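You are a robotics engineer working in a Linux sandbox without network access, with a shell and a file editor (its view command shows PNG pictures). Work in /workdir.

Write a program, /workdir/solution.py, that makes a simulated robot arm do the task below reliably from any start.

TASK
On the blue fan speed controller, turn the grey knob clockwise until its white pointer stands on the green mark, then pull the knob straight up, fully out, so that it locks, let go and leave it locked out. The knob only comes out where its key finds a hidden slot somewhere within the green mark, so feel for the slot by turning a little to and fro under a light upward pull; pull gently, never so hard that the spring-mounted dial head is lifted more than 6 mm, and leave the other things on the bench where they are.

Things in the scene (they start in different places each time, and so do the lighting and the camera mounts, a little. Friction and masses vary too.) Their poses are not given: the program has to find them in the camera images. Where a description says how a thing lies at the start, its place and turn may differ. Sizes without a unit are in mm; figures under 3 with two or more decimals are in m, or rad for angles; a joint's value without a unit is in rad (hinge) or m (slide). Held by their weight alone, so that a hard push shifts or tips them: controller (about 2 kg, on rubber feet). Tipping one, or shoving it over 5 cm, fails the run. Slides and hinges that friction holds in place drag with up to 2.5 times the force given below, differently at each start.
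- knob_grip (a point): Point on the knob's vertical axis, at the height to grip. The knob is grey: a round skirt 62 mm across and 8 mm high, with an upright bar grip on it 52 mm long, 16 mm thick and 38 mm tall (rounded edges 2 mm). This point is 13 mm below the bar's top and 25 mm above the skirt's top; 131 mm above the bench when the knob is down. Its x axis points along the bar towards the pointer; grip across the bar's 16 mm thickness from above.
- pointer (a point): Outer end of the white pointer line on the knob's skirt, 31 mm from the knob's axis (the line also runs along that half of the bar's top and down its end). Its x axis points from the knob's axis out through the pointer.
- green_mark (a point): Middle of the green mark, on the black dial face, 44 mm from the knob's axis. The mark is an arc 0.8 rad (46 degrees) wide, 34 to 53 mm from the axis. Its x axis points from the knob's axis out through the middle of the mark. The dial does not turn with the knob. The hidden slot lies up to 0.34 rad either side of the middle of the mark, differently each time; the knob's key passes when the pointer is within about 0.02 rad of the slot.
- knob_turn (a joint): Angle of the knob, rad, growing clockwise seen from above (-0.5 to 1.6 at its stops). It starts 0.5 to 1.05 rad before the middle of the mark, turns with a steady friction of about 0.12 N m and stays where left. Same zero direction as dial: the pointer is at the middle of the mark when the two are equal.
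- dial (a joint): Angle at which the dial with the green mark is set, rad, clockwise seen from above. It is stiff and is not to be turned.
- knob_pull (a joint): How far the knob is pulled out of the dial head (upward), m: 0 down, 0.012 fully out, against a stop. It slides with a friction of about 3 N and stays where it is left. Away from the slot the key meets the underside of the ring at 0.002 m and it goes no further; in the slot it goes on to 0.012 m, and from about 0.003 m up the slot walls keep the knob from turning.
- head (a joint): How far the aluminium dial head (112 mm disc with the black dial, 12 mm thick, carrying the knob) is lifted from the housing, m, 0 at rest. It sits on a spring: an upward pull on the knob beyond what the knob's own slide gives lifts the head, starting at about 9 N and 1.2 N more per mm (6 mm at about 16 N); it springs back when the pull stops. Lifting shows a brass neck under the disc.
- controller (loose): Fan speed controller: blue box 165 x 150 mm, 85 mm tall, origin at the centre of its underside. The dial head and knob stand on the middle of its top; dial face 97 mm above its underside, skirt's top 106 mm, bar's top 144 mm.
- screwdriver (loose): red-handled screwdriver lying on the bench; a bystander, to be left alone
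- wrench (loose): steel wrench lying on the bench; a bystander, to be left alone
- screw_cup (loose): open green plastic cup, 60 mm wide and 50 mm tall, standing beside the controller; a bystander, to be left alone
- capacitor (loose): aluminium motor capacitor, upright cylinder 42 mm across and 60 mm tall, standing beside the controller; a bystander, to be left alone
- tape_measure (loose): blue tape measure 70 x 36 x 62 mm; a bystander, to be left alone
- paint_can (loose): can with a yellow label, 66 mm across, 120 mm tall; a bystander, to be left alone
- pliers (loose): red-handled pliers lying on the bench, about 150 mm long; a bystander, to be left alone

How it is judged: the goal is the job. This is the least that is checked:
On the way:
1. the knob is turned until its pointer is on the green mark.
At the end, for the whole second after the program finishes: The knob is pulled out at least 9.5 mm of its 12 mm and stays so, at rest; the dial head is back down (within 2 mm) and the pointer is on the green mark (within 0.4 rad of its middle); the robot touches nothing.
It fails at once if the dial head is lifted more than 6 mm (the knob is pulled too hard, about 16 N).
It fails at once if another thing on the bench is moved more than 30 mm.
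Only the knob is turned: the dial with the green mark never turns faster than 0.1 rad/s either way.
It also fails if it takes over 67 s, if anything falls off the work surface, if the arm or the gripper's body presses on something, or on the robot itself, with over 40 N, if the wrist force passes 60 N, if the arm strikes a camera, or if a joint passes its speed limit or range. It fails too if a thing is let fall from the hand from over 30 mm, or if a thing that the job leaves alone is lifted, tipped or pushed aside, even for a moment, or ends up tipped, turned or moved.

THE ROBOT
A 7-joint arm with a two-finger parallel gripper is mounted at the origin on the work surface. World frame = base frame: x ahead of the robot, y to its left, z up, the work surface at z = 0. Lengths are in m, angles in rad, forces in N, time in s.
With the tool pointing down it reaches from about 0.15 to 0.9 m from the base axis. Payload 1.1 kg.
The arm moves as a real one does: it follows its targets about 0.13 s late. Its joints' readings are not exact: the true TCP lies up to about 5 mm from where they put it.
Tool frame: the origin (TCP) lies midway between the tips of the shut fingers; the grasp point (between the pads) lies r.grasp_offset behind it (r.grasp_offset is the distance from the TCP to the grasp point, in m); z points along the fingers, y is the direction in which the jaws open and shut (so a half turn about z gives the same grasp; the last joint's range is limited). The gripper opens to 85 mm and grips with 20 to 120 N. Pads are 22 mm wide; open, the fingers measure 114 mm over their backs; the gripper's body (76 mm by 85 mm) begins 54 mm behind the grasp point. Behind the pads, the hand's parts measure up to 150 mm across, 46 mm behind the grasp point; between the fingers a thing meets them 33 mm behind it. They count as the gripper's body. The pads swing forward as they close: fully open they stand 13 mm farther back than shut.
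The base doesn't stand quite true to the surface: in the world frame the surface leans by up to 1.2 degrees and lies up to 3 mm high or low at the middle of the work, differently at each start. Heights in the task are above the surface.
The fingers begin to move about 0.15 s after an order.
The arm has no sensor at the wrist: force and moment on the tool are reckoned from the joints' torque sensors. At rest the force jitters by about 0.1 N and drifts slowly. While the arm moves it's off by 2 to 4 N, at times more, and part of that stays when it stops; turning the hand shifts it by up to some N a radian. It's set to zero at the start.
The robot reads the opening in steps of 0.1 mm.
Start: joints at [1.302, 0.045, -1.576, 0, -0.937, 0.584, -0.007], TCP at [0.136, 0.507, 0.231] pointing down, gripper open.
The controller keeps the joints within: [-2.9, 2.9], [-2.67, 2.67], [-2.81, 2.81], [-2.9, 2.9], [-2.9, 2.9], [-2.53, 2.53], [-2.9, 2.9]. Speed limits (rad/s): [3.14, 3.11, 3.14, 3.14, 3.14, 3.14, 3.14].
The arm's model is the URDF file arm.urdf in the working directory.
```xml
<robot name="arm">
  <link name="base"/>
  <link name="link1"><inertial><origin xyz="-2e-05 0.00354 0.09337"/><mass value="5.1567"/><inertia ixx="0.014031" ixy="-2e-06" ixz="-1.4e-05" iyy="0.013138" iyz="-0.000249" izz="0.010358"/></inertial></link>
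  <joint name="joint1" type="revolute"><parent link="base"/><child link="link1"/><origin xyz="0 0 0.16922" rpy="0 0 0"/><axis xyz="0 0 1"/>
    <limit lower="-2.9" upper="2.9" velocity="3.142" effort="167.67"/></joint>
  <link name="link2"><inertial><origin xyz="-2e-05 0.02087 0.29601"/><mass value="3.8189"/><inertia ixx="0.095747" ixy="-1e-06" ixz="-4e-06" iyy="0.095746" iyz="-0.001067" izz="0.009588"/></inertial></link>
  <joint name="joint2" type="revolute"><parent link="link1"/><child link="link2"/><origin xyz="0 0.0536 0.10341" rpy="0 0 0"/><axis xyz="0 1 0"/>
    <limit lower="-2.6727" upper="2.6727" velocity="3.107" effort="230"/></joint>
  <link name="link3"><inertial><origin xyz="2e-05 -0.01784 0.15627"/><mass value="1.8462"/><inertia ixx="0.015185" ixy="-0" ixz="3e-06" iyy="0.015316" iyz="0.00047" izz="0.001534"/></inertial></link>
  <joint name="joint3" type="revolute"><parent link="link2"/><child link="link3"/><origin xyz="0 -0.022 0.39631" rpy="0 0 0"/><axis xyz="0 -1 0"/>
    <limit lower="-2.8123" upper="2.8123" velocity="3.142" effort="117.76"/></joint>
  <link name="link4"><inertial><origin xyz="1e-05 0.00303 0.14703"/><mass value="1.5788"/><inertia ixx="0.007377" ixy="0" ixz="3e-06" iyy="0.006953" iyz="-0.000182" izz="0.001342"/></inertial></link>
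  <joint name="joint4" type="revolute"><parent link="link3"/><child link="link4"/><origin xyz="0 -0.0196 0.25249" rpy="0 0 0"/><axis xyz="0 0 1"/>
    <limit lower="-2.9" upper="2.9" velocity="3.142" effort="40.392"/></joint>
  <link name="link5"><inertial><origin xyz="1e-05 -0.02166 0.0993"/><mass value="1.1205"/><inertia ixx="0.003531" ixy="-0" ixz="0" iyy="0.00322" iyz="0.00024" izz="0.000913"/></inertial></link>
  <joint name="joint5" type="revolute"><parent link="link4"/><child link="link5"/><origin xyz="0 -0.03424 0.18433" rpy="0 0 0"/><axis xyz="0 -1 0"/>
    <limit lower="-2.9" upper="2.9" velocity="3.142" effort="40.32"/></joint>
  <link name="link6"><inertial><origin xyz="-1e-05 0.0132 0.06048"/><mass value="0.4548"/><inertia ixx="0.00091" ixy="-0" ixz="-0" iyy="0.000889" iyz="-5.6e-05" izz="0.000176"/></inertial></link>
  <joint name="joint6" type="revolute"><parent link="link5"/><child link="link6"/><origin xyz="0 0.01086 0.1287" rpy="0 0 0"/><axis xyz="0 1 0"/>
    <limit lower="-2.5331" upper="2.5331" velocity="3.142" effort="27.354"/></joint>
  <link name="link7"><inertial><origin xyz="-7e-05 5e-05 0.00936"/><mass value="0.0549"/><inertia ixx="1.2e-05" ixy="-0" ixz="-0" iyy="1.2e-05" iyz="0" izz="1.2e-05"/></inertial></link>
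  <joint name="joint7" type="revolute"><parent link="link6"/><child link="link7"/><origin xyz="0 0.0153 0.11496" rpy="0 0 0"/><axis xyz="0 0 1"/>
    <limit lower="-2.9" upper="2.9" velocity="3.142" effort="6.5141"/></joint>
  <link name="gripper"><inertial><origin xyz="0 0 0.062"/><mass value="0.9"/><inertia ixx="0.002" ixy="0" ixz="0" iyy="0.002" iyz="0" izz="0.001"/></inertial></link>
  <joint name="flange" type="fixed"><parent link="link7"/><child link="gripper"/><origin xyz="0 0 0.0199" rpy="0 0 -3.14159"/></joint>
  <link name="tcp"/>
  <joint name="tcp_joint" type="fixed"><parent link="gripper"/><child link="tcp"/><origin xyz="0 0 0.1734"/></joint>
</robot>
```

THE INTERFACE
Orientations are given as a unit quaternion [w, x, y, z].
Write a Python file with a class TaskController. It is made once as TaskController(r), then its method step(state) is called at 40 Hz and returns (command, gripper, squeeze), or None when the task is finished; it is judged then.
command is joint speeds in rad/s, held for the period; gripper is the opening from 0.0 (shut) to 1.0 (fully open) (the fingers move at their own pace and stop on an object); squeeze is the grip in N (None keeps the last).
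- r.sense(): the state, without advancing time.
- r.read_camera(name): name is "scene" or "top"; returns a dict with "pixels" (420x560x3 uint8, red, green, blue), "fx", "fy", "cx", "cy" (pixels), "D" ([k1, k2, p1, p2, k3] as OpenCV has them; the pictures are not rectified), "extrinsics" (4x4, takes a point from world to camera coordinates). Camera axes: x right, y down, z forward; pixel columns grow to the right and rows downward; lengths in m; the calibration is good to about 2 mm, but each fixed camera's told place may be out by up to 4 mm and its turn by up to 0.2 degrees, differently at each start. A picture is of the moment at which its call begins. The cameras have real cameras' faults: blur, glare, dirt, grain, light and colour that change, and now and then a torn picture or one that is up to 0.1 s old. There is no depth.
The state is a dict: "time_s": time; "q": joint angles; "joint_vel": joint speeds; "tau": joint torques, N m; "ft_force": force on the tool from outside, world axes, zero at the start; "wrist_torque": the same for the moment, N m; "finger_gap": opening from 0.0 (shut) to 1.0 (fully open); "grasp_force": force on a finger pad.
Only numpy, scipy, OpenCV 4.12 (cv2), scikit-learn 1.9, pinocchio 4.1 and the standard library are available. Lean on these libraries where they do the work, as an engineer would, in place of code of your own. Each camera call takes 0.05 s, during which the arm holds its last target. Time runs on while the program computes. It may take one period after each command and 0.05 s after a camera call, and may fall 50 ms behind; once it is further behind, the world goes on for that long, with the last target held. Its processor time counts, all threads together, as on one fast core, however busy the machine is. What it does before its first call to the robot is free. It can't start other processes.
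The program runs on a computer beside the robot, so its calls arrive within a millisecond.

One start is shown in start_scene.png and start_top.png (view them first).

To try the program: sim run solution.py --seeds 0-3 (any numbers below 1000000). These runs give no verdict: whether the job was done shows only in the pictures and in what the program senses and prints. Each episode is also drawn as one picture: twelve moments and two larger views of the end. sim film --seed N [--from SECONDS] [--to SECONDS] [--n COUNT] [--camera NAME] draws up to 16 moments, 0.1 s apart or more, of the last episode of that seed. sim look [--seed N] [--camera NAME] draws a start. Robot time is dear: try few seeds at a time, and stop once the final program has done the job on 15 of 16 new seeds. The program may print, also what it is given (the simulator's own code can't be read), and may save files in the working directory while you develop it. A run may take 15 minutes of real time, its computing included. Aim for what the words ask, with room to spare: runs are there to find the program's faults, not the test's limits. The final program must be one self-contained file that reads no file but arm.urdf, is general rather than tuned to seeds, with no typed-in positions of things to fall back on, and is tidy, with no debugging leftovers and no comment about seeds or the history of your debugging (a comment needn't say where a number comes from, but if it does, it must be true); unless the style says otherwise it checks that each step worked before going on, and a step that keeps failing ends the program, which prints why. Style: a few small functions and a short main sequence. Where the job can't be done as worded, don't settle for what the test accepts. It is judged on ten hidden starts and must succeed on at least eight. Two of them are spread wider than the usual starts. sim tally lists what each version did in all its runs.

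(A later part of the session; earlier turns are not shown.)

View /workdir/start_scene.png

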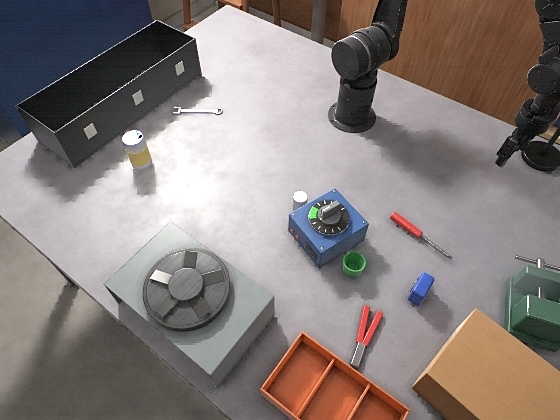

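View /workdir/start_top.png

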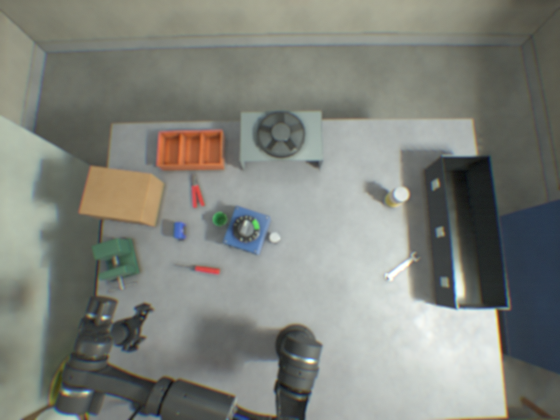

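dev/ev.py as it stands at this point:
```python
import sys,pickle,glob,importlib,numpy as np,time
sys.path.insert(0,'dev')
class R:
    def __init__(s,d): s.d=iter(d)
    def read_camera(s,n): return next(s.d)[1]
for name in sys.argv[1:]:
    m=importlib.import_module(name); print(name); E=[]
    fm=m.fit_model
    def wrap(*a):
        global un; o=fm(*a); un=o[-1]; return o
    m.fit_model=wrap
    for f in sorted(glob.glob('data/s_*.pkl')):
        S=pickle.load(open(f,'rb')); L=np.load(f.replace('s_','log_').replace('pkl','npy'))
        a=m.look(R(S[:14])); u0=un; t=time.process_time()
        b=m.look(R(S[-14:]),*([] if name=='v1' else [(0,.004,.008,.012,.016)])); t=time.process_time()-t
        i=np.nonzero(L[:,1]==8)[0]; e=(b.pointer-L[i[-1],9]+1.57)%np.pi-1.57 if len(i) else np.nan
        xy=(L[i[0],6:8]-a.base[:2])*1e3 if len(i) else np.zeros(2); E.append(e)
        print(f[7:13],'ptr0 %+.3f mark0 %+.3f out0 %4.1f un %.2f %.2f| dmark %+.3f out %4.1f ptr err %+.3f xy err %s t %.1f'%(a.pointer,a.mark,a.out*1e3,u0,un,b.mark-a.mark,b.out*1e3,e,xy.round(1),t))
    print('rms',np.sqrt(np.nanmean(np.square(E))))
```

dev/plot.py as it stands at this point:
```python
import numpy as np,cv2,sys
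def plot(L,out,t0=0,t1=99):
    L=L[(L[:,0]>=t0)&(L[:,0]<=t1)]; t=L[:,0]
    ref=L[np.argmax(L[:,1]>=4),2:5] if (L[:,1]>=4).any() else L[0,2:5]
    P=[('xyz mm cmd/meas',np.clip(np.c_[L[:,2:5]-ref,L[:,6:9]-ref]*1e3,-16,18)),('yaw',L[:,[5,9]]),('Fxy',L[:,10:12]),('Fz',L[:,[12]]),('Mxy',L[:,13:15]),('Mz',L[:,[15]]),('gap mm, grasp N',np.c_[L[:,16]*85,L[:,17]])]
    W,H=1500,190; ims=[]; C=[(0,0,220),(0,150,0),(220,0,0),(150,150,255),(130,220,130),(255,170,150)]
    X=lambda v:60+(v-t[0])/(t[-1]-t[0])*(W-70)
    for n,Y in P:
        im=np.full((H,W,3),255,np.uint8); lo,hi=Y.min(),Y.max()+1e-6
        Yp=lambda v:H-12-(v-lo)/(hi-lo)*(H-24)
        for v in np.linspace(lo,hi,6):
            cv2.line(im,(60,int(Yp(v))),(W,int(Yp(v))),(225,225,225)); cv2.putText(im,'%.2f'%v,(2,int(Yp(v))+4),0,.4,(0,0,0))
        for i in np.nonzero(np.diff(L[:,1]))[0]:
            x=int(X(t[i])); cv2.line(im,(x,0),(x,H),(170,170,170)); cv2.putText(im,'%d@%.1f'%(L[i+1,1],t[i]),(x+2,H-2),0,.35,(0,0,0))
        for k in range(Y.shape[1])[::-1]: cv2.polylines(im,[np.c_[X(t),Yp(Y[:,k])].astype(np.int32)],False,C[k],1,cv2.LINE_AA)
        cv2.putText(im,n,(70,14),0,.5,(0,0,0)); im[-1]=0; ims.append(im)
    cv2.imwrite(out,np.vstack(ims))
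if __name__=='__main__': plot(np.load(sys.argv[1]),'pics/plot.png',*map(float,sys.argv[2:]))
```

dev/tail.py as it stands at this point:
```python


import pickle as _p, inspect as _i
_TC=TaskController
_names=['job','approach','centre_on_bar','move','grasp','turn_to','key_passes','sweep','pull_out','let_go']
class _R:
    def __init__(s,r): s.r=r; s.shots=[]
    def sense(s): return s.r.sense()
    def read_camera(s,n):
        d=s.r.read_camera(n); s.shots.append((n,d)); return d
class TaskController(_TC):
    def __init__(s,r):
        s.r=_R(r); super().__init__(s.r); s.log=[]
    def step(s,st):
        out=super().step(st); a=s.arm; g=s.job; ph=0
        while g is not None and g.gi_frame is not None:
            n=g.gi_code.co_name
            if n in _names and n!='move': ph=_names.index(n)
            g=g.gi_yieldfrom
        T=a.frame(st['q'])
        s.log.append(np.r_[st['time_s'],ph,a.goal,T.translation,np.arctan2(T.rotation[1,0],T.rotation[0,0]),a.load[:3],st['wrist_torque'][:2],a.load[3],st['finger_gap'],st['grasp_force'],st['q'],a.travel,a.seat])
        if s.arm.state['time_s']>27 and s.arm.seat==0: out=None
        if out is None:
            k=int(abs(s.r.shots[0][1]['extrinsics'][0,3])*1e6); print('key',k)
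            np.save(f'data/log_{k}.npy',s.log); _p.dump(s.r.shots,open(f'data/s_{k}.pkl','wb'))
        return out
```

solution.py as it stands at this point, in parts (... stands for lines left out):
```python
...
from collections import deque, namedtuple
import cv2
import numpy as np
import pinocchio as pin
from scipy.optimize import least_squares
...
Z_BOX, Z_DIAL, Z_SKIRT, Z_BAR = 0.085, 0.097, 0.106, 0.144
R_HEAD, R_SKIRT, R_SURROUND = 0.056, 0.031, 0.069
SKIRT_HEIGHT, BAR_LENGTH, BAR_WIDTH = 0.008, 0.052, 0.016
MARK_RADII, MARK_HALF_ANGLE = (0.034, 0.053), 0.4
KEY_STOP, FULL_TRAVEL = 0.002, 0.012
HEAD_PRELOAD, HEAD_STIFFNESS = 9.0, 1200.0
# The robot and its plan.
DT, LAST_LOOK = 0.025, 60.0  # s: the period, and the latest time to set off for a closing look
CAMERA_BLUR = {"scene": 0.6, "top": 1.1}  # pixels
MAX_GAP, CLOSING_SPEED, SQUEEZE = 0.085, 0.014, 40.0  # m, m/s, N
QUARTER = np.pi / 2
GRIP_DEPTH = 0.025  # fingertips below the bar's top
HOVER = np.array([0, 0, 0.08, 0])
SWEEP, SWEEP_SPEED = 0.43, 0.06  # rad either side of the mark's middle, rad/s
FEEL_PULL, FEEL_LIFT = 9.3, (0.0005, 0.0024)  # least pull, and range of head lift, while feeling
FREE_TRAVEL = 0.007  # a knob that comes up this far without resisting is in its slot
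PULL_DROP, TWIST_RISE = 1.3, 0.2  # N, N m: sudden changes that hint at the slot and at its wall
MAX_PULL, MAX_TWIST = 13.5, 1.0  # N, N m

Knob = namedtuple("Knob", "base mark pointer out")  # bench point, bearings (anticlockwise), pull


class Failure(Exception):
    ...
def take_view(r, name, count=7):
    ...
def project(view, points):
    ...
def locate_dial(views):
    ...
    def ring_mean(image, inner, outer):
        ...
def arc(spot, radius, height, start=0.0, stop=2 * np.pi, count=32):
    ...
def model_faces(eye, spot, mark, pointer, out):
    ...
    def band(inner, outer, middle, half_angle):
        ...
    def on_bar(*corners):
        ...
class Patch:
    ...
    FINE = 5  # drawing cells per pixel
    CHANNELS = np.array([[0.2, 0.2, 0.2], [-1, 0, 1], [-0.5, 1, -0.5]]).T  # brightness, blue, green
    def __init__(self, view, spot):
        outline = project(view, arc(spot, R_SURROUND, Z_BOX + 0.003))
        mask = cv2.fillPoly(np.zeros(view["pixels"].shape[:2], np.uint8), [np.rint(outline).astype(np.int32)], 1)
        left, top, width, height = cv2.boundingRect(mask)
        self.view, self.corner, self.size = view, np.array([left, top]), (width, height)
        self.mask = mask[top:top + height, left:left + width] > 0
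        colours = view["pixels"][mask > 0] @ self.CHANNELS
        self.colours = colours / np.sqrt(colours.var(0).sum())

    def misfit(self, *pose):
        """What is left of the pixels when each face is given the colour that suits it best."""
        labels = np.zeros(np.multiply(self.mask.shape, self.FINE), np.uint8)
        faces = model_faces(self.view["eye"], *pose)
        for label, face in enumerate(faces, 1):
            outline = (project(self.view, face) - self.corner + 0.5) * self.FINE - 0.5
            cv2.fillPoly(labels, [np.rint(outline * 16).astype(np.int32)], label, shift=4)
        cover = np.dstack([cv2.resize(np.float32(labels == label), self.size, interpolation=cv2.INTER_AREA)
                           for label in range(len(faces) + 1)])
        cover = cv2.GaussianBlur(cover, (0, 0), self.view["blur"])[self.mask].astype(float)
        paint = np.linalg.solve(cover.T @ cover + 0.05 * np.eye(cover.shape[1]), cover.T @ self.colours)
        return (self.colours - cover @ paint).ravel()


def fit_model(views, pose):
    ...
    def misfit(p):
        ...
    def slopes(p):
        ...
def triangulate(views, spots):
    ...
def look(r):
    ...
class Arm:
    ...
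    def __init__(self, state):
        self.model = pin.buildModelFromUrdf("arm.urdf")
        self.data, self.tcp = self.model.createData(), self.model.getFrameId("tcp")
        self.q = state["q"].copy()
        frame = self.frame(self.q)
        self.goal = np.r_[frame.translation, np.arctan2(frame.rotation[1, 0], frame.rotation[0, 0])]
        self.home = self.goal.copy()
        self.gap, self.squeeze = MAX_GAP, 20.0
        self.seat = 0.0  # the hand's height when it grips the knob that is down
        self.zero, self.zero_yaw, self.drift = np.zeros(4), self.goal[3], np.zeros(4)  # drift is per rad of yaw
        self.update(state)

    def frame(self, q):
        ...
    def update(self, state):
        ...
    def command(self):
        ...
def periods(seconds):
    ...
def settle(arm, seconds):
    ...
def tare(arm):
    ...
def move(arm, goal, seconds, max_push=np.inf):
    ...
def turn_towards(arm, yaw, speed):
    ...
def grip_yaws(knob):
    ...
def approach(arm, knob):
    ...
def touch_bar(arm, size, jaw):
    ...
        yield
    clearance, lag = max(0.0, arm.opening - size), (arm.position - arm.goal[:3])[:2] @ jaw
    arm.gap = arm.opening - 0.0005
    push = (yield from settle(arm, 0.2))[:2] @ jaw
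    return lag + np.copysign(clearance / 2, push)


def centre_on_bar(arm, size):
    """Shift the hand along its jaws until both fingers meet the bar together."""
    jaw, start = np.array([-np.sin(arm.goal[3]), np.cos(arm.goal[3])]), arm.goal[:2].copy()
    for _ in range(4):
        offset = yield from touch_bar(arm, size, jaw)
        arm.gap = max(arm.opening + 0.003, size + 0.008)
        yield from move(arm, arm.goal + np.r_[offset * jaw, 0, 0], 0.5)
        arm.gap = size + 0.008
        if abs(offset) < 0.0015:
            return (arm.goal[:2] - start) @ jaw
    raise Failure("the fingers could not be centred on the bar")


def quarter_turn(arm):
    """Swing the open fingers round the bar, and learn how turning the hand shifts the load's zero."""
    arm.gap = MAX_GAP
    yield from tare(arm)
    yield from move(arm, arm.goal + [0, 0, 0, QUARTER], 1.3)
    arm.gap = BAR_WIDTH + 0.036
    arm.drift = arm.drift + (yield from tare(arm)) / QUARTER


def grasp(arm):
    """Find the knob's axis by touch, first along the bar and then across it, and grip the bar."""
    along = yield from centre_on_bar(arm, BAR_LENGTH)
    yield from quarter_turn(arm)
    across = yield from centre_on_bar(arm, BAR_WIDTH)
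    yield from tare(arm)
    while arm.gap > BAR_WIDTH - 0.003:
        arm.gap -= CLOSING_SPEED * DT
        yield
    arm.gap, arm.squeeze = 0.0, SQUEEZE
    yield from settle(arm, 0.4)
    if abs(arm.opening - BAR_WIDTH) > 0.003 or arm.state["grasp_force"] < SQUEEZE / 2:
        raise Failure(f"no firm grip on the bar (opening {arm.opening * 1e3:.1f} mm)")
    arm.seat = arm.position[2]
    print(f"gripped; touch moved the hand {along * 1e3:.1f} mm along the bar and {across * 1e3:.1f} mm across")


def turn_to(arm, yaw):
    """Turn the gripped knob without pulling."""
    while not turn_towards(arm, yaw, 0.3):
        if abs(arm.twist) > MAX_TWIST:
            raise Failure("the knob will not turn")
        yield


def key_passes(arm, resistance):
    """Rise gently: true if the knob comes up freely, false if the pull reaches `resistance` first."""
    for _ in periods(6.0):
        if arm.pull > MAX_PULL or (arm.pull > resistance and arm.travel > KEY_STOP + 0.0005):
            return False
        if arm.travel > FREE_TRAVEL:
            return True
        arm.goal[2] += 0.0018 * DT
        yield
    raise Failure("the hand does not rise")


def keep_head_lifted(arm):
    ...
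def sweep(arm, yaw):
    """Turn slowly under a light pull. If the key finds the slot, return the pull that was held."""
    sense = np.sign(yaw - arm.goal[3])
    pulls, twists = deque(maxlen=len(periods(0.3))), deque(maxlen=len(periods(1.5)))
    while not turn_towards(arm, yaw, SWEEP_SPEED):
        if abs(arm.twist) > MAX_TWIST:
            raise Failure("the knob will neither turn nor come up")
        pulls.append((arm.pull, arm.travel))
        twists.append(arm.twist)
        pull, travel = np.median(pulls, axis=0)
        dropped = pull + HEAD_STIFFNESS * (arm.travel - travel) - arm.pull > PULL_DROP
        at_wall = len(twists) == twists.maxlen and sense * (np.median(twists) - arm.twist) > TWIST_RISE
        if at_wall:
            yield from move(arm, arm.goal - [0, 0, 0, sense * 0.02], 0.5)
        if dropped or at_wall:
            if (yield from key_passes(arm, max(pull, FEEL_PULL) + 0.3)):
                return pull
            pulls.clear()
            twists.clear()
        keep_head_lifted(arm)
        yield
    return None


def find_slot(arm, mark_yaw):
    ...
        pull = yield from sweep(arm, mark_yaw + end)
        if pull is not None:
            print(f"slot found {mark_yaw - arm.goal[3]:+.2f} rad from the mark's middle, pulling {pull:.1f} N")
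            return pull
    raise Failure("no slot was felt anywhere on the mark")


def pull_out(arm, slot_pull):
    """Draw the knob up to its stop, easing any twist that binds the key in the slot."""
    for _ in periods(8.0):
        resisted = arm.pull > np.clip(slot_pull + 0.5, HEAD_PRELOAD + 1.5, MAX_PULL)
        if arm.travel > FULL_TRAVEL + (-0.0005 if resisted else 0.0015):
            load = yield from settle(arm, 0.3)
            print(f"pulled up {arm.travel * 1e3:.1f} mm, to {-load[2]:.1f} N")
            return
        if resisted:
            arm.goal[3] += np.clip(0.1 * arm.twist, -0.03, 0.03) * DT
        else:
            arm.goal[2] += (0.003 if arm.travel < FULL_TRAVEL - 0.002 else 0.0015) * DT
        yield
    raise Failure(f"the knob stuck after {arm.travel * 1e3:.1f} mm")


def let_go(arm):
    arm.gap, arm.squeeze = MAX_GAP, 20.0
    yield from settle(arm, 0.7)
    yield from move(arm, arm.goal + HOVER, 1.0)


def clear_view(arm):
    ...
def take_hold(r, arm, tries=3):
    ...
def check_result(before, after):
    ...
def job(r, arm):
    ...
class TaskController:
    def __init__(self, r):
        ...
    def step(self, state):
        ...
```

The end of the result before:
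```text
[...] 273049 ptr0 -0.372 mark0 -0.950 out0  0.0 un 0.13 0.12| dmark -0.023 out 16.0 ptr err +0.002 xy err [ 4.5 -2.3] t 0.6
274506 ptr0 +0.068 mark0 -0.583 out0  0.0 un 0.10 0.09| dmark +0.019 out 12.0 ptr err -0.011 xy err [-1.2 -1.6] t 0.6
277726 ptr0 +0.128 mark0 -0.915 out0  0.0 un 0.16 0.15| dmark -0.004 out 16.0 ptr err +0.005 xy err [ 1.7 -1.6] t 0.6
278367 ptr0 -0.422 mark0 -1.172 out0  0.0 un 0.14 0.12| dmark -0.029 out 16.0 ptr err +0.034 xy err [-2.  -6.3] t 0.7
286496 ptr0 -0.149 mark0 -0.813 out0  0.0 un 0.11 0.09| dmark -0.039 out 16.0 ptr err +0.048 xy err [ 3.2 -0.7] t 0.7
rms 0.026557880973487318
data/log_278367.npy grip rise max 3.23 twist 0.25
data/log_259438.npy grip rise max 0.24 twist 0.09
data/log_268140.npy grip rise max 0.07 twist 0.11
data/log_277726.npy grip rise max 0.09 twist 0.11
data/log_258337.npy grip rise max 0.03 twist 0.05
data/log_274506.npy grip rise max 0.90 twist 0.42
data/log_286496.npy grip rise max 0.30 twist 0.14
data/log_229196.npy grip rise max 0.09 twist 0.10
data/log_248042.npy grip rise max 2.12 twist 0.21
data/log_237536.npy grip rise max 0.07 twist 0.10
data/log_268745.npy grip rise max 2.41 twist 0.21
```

```bash
cd /workdir; python - <<'E'
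s=open('dev/v1.py').read()
def rep(a,b):
    global s
    assert s.count(a)==1,a
    s=s.replace(a,b)
rep("        self.colours = colours / np.sqrt(colours.var(0).sum())\n","""        self.colours = colours / np.sqrt(colours.var(0).sum())
        u, v = (np.argwhere(self.mask) / self.mask.shape - 0.5).T
        self.glare = np.column_stack([u, v, u * u, u * v, v * v])
""")
rep('''        cover = cv2.GaussianBlur(cover, (0, 0), self.view["blur"])[self.mask].astype(float)
''','''        cover = np.hstack([cv2.GaussianBlur(cover, (0, 0), self.view["blur"])[self.mask], self.glare])
''')
rep("when each face is given the colour that suits it best.","when each face, and a smooth glare, get the colours that suit best.")
open('dev/v1b.py','w').write(s)
rep("u, v, u * u, u * v, v * v","u, v")
open('dev/v1c.py','w').write(s)
E
sed -i "s/name=='v1'/name.startswith('v1')/" dev/ev.py; OMP_NUM_THREADS=1 python dev/ev.py v1b v1c
```

```text
v1b
229196 ptr0 -0.330 mark0 -1.177 out0  0.1 un 0.10 0.10| dmark -0.001 out 11.6 ptr err -0.006 xy err [ 5.  -1.6] t 0.5
237536 ptr0 +0.429 mark0 -0.288 out0 -2.9 un 0.10 0.11| dmark -0.004 out  9.3 ptr err -0.002 xy err [ 4.8 -6.6] t 0.6
244381 ptr0 -0.227 mark0 -1.026 out0  2.2 un 0.12 0.12| dmark -0.002 out  1.7 ptr err +nan xy err [0. 0.] t 0.5
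248042 ptr0 -0.158 mark0 -1.051 out0  1.6 un 0.14 0.13| dmark +0.010 out 11.4 ptr err +0.030 xy err [ 0.8 -1.3] t 0.5
258337 ptr0 -0.570 mark0 -1.308 out0  1.8 un 0.13 0.12| dmark -0.009 out 13.7 ptr err +0.007 xy err [ 1.5 -4.9] t 0.6
259438 ptr0 +0.327 mark0 -0.606 out0 -2.5 un 0.14 0.12| dmark -0.016 out 10.0 ptr err -0.019 xy err [ 0.6 -0.2] t 0.5
268140 ptr0 +0.200 mark0 -0.591 out0  1.9 un 0.15 0.11| dmark -0.004 out 13.9 ptr err -0.008 xy err [ 0.5 -6.9] t 0.5
268745 ptr0 -0.033 mark0 -0.663 out0  3.0 un 0.11 0.11| dmark -0.009 out 13.7 ptr err -0.010 xy err [-3.9 -3.6] t 0.5
273049 ptr0 -0.370 mark0 -0.961 out0  1.3 un 0.13 0.12| dmark -0.012 out 15.1 ptr err -0.010 xy err [ 4.1 -2.4] t 0.5
274506 ptr0 +0.111 mark0 -0.596 out0  1.3 un 0.10 0.09| dmark +0.023 out 13.2 ptr err -0.007 xy err [-1.4 -1.8] t 0.5
277726 ptr0 +0.124 mark0 -0.932 out0  3.0 un 0.16 0.15| dmark +0.037 out 13.3 ptr err +0.015 xy err [ 1.1 -2.2] t 0.4
278367 ptr0 -0.424 mark0 -1.189 out0  3.7 un 0.14 0.12| dmark -0.010 out 15.7 ptr err +0.013 xy err [-2.5 -6.7] t 0.5
286496 ptr0 -0.152 mark0 -0.816 out0  0.6 un 0.11 0.09| dmark -0.014 out 12.9 ptr err +0.045 xy err [ 3.2 -0.7] t 0.5
rms 0.018530101910380223
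v1c
229196 ptr0 -0.344 mark0 -1.167 out0 -0.6 un 0.12 0.12| dmark -0.011 out 11.7 ptr err +0.010 xy err [ 5.7 -1.4] t 0.5
237536 ptr0 +0.431 mark0 -0.291 out0 -1.8 un 0.11 0.12| dmark -0.008 out 10.0 ptr err -0.004 xy err [ 4.7 -6.7] t 0.5
244381 ptr0 -0.226 mark0 -1.017 out0  1.3 un 0.13 0.13| dmark -0.002 out  1.0 ptr err +nan xy err [0. 0.] t 0.5
248042 ptr0 -0.172 mark0 -1.049 out0  1.5 un 0.15 0.14| dmark -0.008 out 12.4 ptr err +0.017 xy err [ 0.9 -1.3] t 0.5
258337 ptr0 -0.553 mark0 -1.297 out0  3.1 un 0.15 0.14| dmark -0.020 out 14.0 ptr err -0.002 xy err [ 1.8 -4.9] t 0.5
259438 ptr0 +0.317 mark0 -0.620 out0 -0.6 un 0.16 0.14| dmark -0.005 out 10.2 ptr err -0.036 xy err [ 0.3 -0.4] t 0.5
268140 ptr0 +0.182 mark0 -0.597 out0  1.7 un 0.16 0.14| dmark -0.011 out 14.7 ptr err -0.007 xy err [ 1.  -7.1] t 0.5
268745 ptr0 -0.066 mark0 -0.660 out0  2.5 un 0.13 0.14| dmark -0.023 out 12.5 ptr err -0.047 xy err [-3.7 -3.6] t 0.4
273049 ptr0 -0.373 mark0 -0.973 out0  2.3 un 0.15 0.14| dmark -0.009 out 15.4 ptr err -0.036 xy err [ 3.8 -2.7] t 0.5
274506 ptr0 +0.075 mark0 -0.593 out0  0.8 un 0.12 0.11| dmark +0.012 out 13.5 ptr err -0.034 xy err [-1.  -1.7] t 0.4
277726 ptr0 +0.111 mark0 -0.934 out0  3.9 un 0.18 0.19| dmark +0.024 out 14.7 ptr err +0.027 xy err [ 1.1 -2.4] t 0.4
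278367 ptr0 -0.435 mark0 -1.181 out0  3.4 un 0.16 0.15| dmark +0.000 out 15.2 ptr err +0.010 xy err [-2.  -6.7] t 0.4
286496 ptr0 -0.170 mark0 -0.834 out0  1.3 un 0.12 0.12| dmark -0.023 out 14.1 ptr err -0.002 xy err [ 2.3 -1.3] t 0.4
rms 0.02462823727564125
```

```bash
cd /workdir; python - <<'E'
s=open('dev/v1b.py').read()
def rep(a,b):
    global s
    assert s.count(a)==1,a
    s=s.replace(a,b)
def between(a,b,new):
    global s
    i=s.index(a); j=s.index(b,i); s=s[:i]+new+s[j:]
between('def centre_on_bar','def quarter_turn','''def centre_on_bar(arm, size):
    """Shift the hand along its jaws until both fingers meet the bar together; return the shift."""
    jaw, shifts = np.array([-np.sin(arm.goal[3]), np.cos(arm.goal[3])]), [0.0]
    for _ in range(4):
        offset = yield from touch_bar(arm, size, jaw)
        # A bar that lies askew seems thicker than it is, so the shift overshoots and the other finger touches.
        overshot = offset * shifts[-1] < 0 and abs(offset) < 0.005
        shifts.append(offset / 2 if overshot else offset)
        arm.gap = max(arm.opening + 0.003, size + 0.008)
        yield from move(arm, arm.goal + np.r_[shifts[-1] * jaw, 0, 0], 0.5)
        arm.gap = size + 0.008
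        if overshot or abs(offset) < 0.0015:
            return sum(shifts)
    raise Failure("the fingers could not be centred on the bar")


''')
between('def key_passes','def sweep','''def rise(arm, brisk_until):
    """Rise for one period; creep once that much travel has been ordered, as sticking joints catch up in jumps."""
    arm.goal[2] += (0.003 if arm.goal[2] - arm.seat_goal < brisk_until else CREEP_SPEED) * DT


def key_passes(arm, resistance):
    """Rise gently: true if the knob comes up freely, false if the pull reaches `resistance` first."""
    free_travel = max(arm.travel + 0.002, FREE_TRAVEL)
    for _ in periods(12.0):
        if arm.pull > MAX_PULL or (arm.pull > resistance and arm.travel > KEY_STOP + FEEL_LIFT[0]):
            return False
        if arm.travel > free_travel:
            return True
        rise(arm, KEY_STOP + FEEL_LIFT[0])
        yield
    raise Failure("the hand does not rise")


def keep_head_lifted(arm):
    """Hold the head just off its seat, judging its lift both by travel and by force."""
    lifts = arm.travel - KEY_STOP, (arm.pull - HEAD_PRELOAD) / HEAD_STIFFNESS
    if np.mean(lifts) > FEEL_LIFT[1]:
        arm.goal[2] -= CREEP_SPEED * DT
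    elif min(lifts) < FEEL_LIFT[0] and max(lifts) < FEEL_LIFT[1] - 0.001:
        arm.goal[2] += CREEP_SPEED * DT


''')
rep("max(pull, FEEL_PULL) + 0.3)","max(pull if dropped else 0, FEEL_PULL) + 0.4)")
between('def pull_out','def let_go','''def pull_out(arm, slot_pull):
    """Draw the knob up to its stop, easing any twist that binds the key in the slot."""
    for _ in periods(12.0):
        resisted = arm.pull > np.clip(slot_pull + 0.5, HEAD_PRELOAD + 1.5, MAX_PULL)
        if arm.travel > FULL_TRAVEL + (-0.0005 if resisted else 0.0013):
            print(f"pulled up {arm.travel * 1e3:.1f} mm, to {arm.pull:.1f} N")
            return
        if resisted:
            arm.goal[3] += np.clip(0.1 * arm.twist, -0.03, 0.03) * DT
        else:
            rise(arm, FULL_TRAVEL)
        yield
    raise Failure(f"the knob stuck after {arm.travel * 1e3:.1f} mm")


''')
rep("self.seat = 0.0  # the hand's height when it grips the knob that is down","self.seat = self.seat_goal = 0.0  # the hand's height and its goal on gripping the knob that is down")
rep("arm.seat = arm.position[2]","arm.seat, arm.seat_goal = arm.position[2], arm.goal[2]")
rep("(0.0005, 0.0024)","(0.0004, 0.0034)")
rep("FREE_TRAVEL = 0.007","CREEP_SPEED = 0.0007  # m/s, up or down\nFREE_TRAVEL = 0.0062")
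rep("SWEEP, SWEEP_SPEED = 0.43, 0.06","SWEEP, SWEEP_SPEED = 0.44, 0.07")
rep("TWIST_RISE = 1.3, 0.2","TWIST_RISE = 1.3, 0.18")
open('solution.py','w').write(s)
E
awk 'length>120' solution.py; cat solution.py dev/tail.py > dev/logged.py; sim run dev/logged.py --seeds 101,102,106,4,8 | tee data/out.txt; K=($(grep ' key' data/out.txt | awk '{print $2}')); python dev/plot.py data/log_268745.npy 18 47; python dev/ba.py ${K[@]}
```

View /workdir/pics/plot.png

```text
seed 101: ran (48.63 s, 1.01 s of it while the program computed)
  peaks (forces smoothed over 0.04 s; joint_speed as a share of its limit): {'wrist_N': 10.66, 'joint_speed': 0.67}
  printed:
    gripped; touch moved the hand -2.6 mm along the bar and -4.4 mm across
    slot found +0.19 rad from the mark's middle, pulling 10.9 N
    pulled up 12.3 mm, to 11.4 N
    cameras: knob about 12 mm out, pointer +0.23 rad from the mark's middle, controller moved 0.7 mm, mark turned +0.00 rad
    done
    key 268745
seed 102: ran (46.81 s, 0.91 s of it while the program computed)
  peaks (forces smoothed over 0.04 s; joint_speed as a share of its limit): {'wrist_N': 12.82, 'joint_speed': 0.67}
  printed:
    gripped; touch moved the hand -0.3 mm along the bar and -7.4 mm across
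    slot found +0.28 rad from the mark's middle, pulling 10.2 N
    pulled up 13.3 mm, to 10.2 N
    cameras: knob about 12 mm out, pointer +0.23 rad from the mark's middle, controller moved 0.5 mm, mark turned +0.01 rad
    done
    key 244381
seed 106: ran (43.09 s, 1.04 s of it while the program computed)
  peaks (forces smoothed over 0.04 s; joint_speed as a share of its limit): {'wrist_N': 11.04, 'joint_speed': 0.67}
  printed:
    gripped; touch moved the hand 0.3 mm along the bar and -1.8 mm across
    slot found -0.15 rad from the mark's middle, pulling 9.4 N
    pulled up 13.3 mm, to 9.8 N
    cameras: knob about 11 mm out, pointer -0.15 rad from the mark's middle, controller moved 1.2 mm, mark turned -0.04 rad
    done
    key 277726
seed 4: ran (62.65 s, 0.82 s of it while the program computed)
  peaks (forces smoothed over 0.04 s; joint_speed as a share of its limit): {'wrist_N': 12.43, 'joint_speed': 0.67}
  printed:
    gripped; touch moved the hand 5.0 mm along the bar and 0.0 mm across
    slot found +0.23 rad from the mark's middle, pulling 10.7 N
    pulled up 12.8 mm, to 11.2 N
    cameras: knob about 11 mm out, pointer +0.22 rad from the mark's middle, controller moved 2.4 mm, mark turned +0.03 rad
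    done
    key 229196
seed 8: ran (42.34 s, 1.04 s of it while the program computed)
  peaks (forces smoothed over 0.04 s; joint_speed as a share of its limit): {'wrist_N': 11.34, 'joint_speed': 0.67}
  printed:
    gripped; touch moved the hand -0.4 mm along the bar and -0.7 mm across
    slot found -0.04 rad from the mark's middle, pulling 10.2 N
    pulled up 13.3 mm, to 10.0 N
    cameras: knob about 12 mm out, pointer -0.03 rad from the mark's middle, controller moved 0.8 mm, mark turned +0.00 rad
    done
    key 259438
seed 4 drawn, picture: /workdir/pics/film_47_4.png
seed 8 drawn, picture: /workdir/pics/film_47_8.png
seed 101 drawn, picture: /workdir/pics/film_47_101.png
seed 102 drawn, picture: /workdir/pics/film_47_102.png
seed 106 drawn, picture: /workdir/pics/film_47_106.png
5 run
268745 box turned +0.001 cw, moved 0.4 mm | sweep twist 0.16 pull med 11.4 max 12.5 travel med 3.0 max 3.0 | end travel 12.3 | probes 2
244381 box turned +0.019 cw, moved 0.9 mm | sweep twist 0.28 pull med 10.2 max 11.8 travel med 3.8 max 3.8 | end travel 13.3 | probes 2
277726 box turned +0.000 cw, moved 0.7 mm | sweep twist 0.46 pull med 10.3 max 11.1 travel med 3.0 max 3.1 | end travel 13.3 | probes 2
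229196 box turned +0.032 cw, moved 2.4 mm | sweep twist 0.22 pull med 12.5 max 14.5 travel med 5.0 max 5.1 | end travel 12.5 | probes 2
259438 box turned +0.014 cw, moved 0.6 mm | sweep twist 0.07 pull med 10.5 max 11.1 travel med 4.2 max 4.3 | end travel 13.3 | probes 2
```

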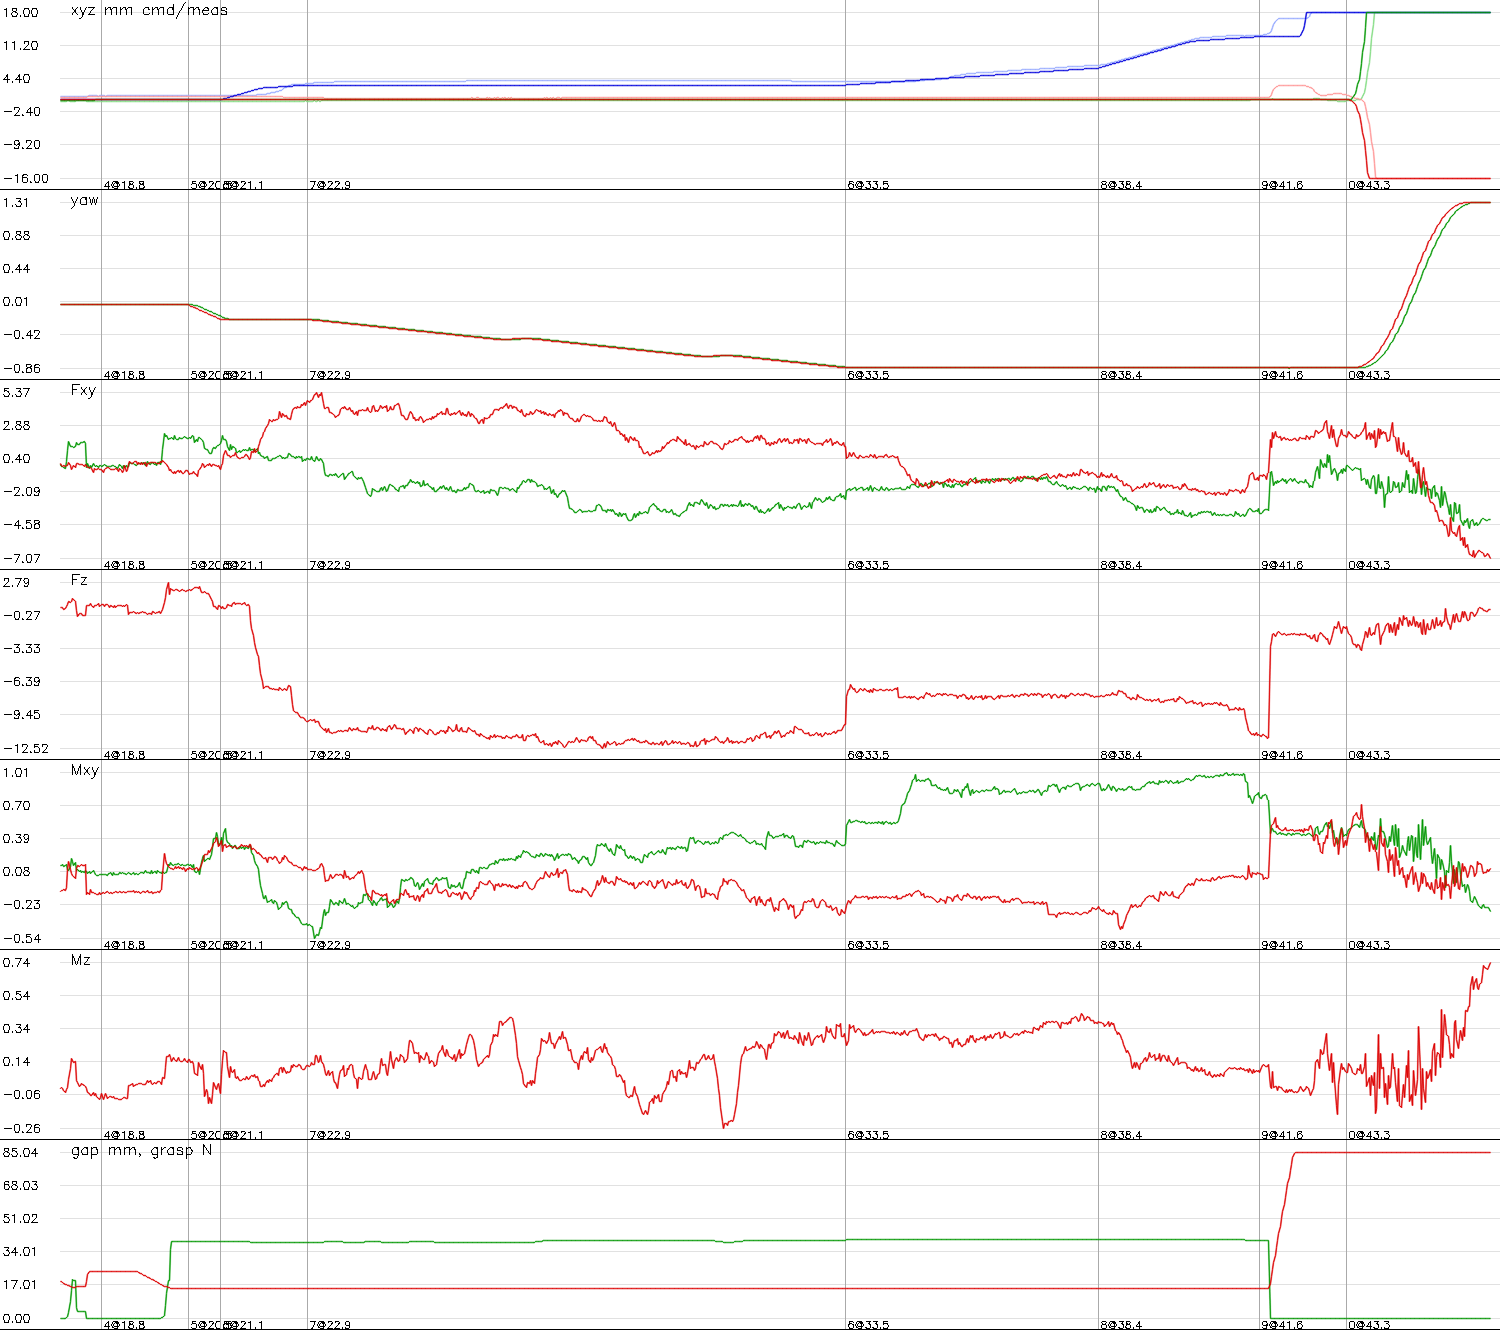

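```bash
cd /workdir; python dev/plot.py data/log_229196.npy 18 60
```

View /workdir/pics/plot.png

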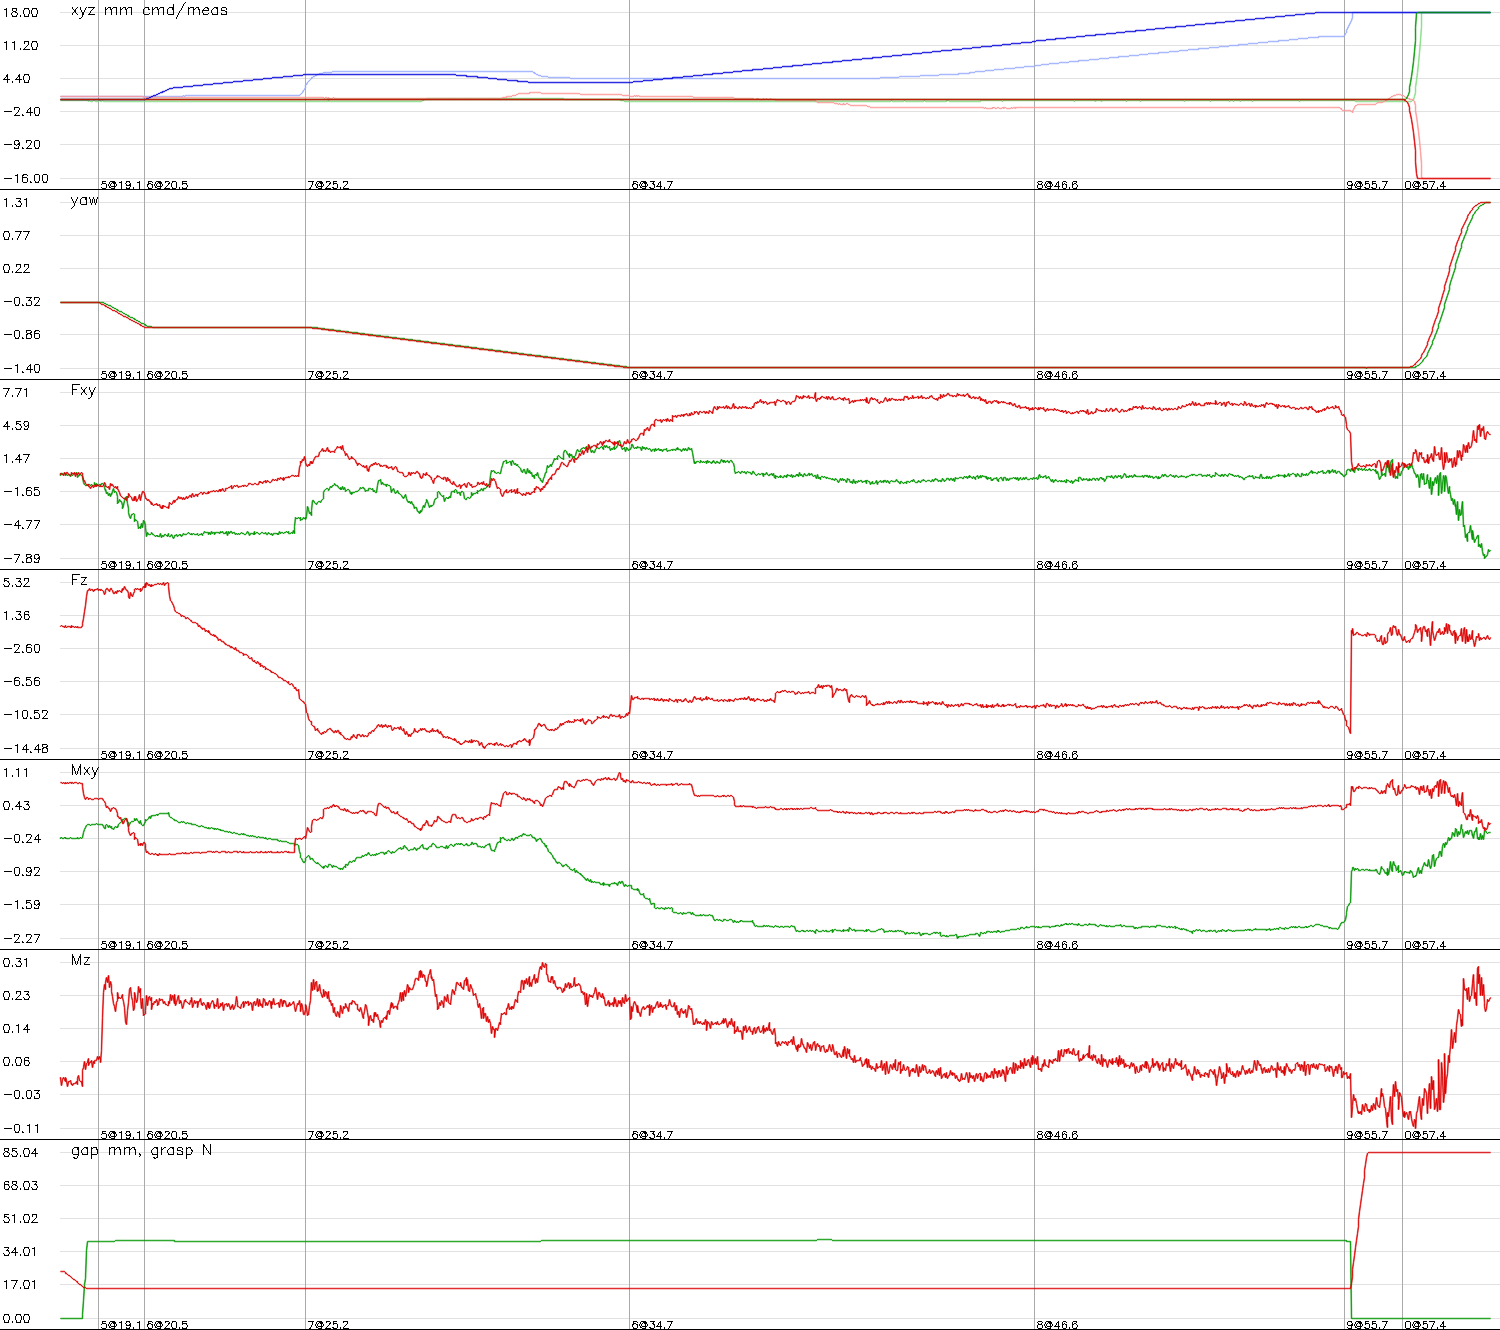

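```bash
cd /workdir; cat > dev/qplot.py <<'E'
import numpy as np,cv2,sys
sys.path.insert(0,'.')
from solution import Arm
def load(k):
    L=np.load(f'data/log_{k}.npy')
    a=Arm(dict(q=L[0,18:25],ft_force=np.zeros(3),wrist_torque=np.zeros(3),finger_gap=1)); Q=[]
    for l in L: a.goal=l[2:6].copy(); a.command(); Q.append(a.q.copy())
    return L,np.array(Q)
ims=[]
for k in sys.argv[1:]:
    L,Q=load(k); i0=np.argmax(L[:,1]==5)-160; i1=np.argmax(L[:,1]==9)+20; L,Q=L[i0:i1],Q[i0:i1]; t=L[:,0]
    W,H=1500//len(sys.argv[1:]),260; col=[]
    X=lambda v:50+(v-t[0])/(t[-1]-t[0])*(W-60)
    for j in (1,2,4,5):
        Y=np.c_[Q[:,j],L[:,18+j]]; Y=(Y-Y[160,0])*1e3
        im=np.full((H,W,3),255,np.uint8); lo,hi=Y.min(),Y.max()+1e-6
        Yp=lambda v:H-12-(v-lo)/(hi-lo)*(H-24)
        for v in np.linspace(lo,hi,6):
            cv2.line(im,(50,int(Yp(v))),(W,int(Yp(v))),(225,225,225)); cv2.putText(im,'%.1f'%v,(2,int(Yp(v))+4),0,.4,(0,0,0))
        for i in np.nonzero(np.diff(L[:,1]))[0]:
            x=int(X(t[i])); cv2.line(im,(x,0),(x,H),(170,170,170)); cv2.putText(im,'%d'%(L[i+1,1]),(x+2,H-2),0,.35,(0,0,0))
        for n,c in enumerate([(0,0,220),(0,150,0)]): cv2.polylines(im,[np.c_[X(t),Yp(Y[:,n])].astype(np.int32)],False,c,1,cv2.LINE_AA)
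        cv2.putText(im,'q%d mrad'%(j+1),(70,14),0,.5,(0,0,0)); col.append(im)
    ims.append(np.vstack(col))
cv2.imwrite('pics/q.png',np.hstack(ims))
E
python dev/qplot.py 229196 259438 268745
```

View /workdir/pics/q.png

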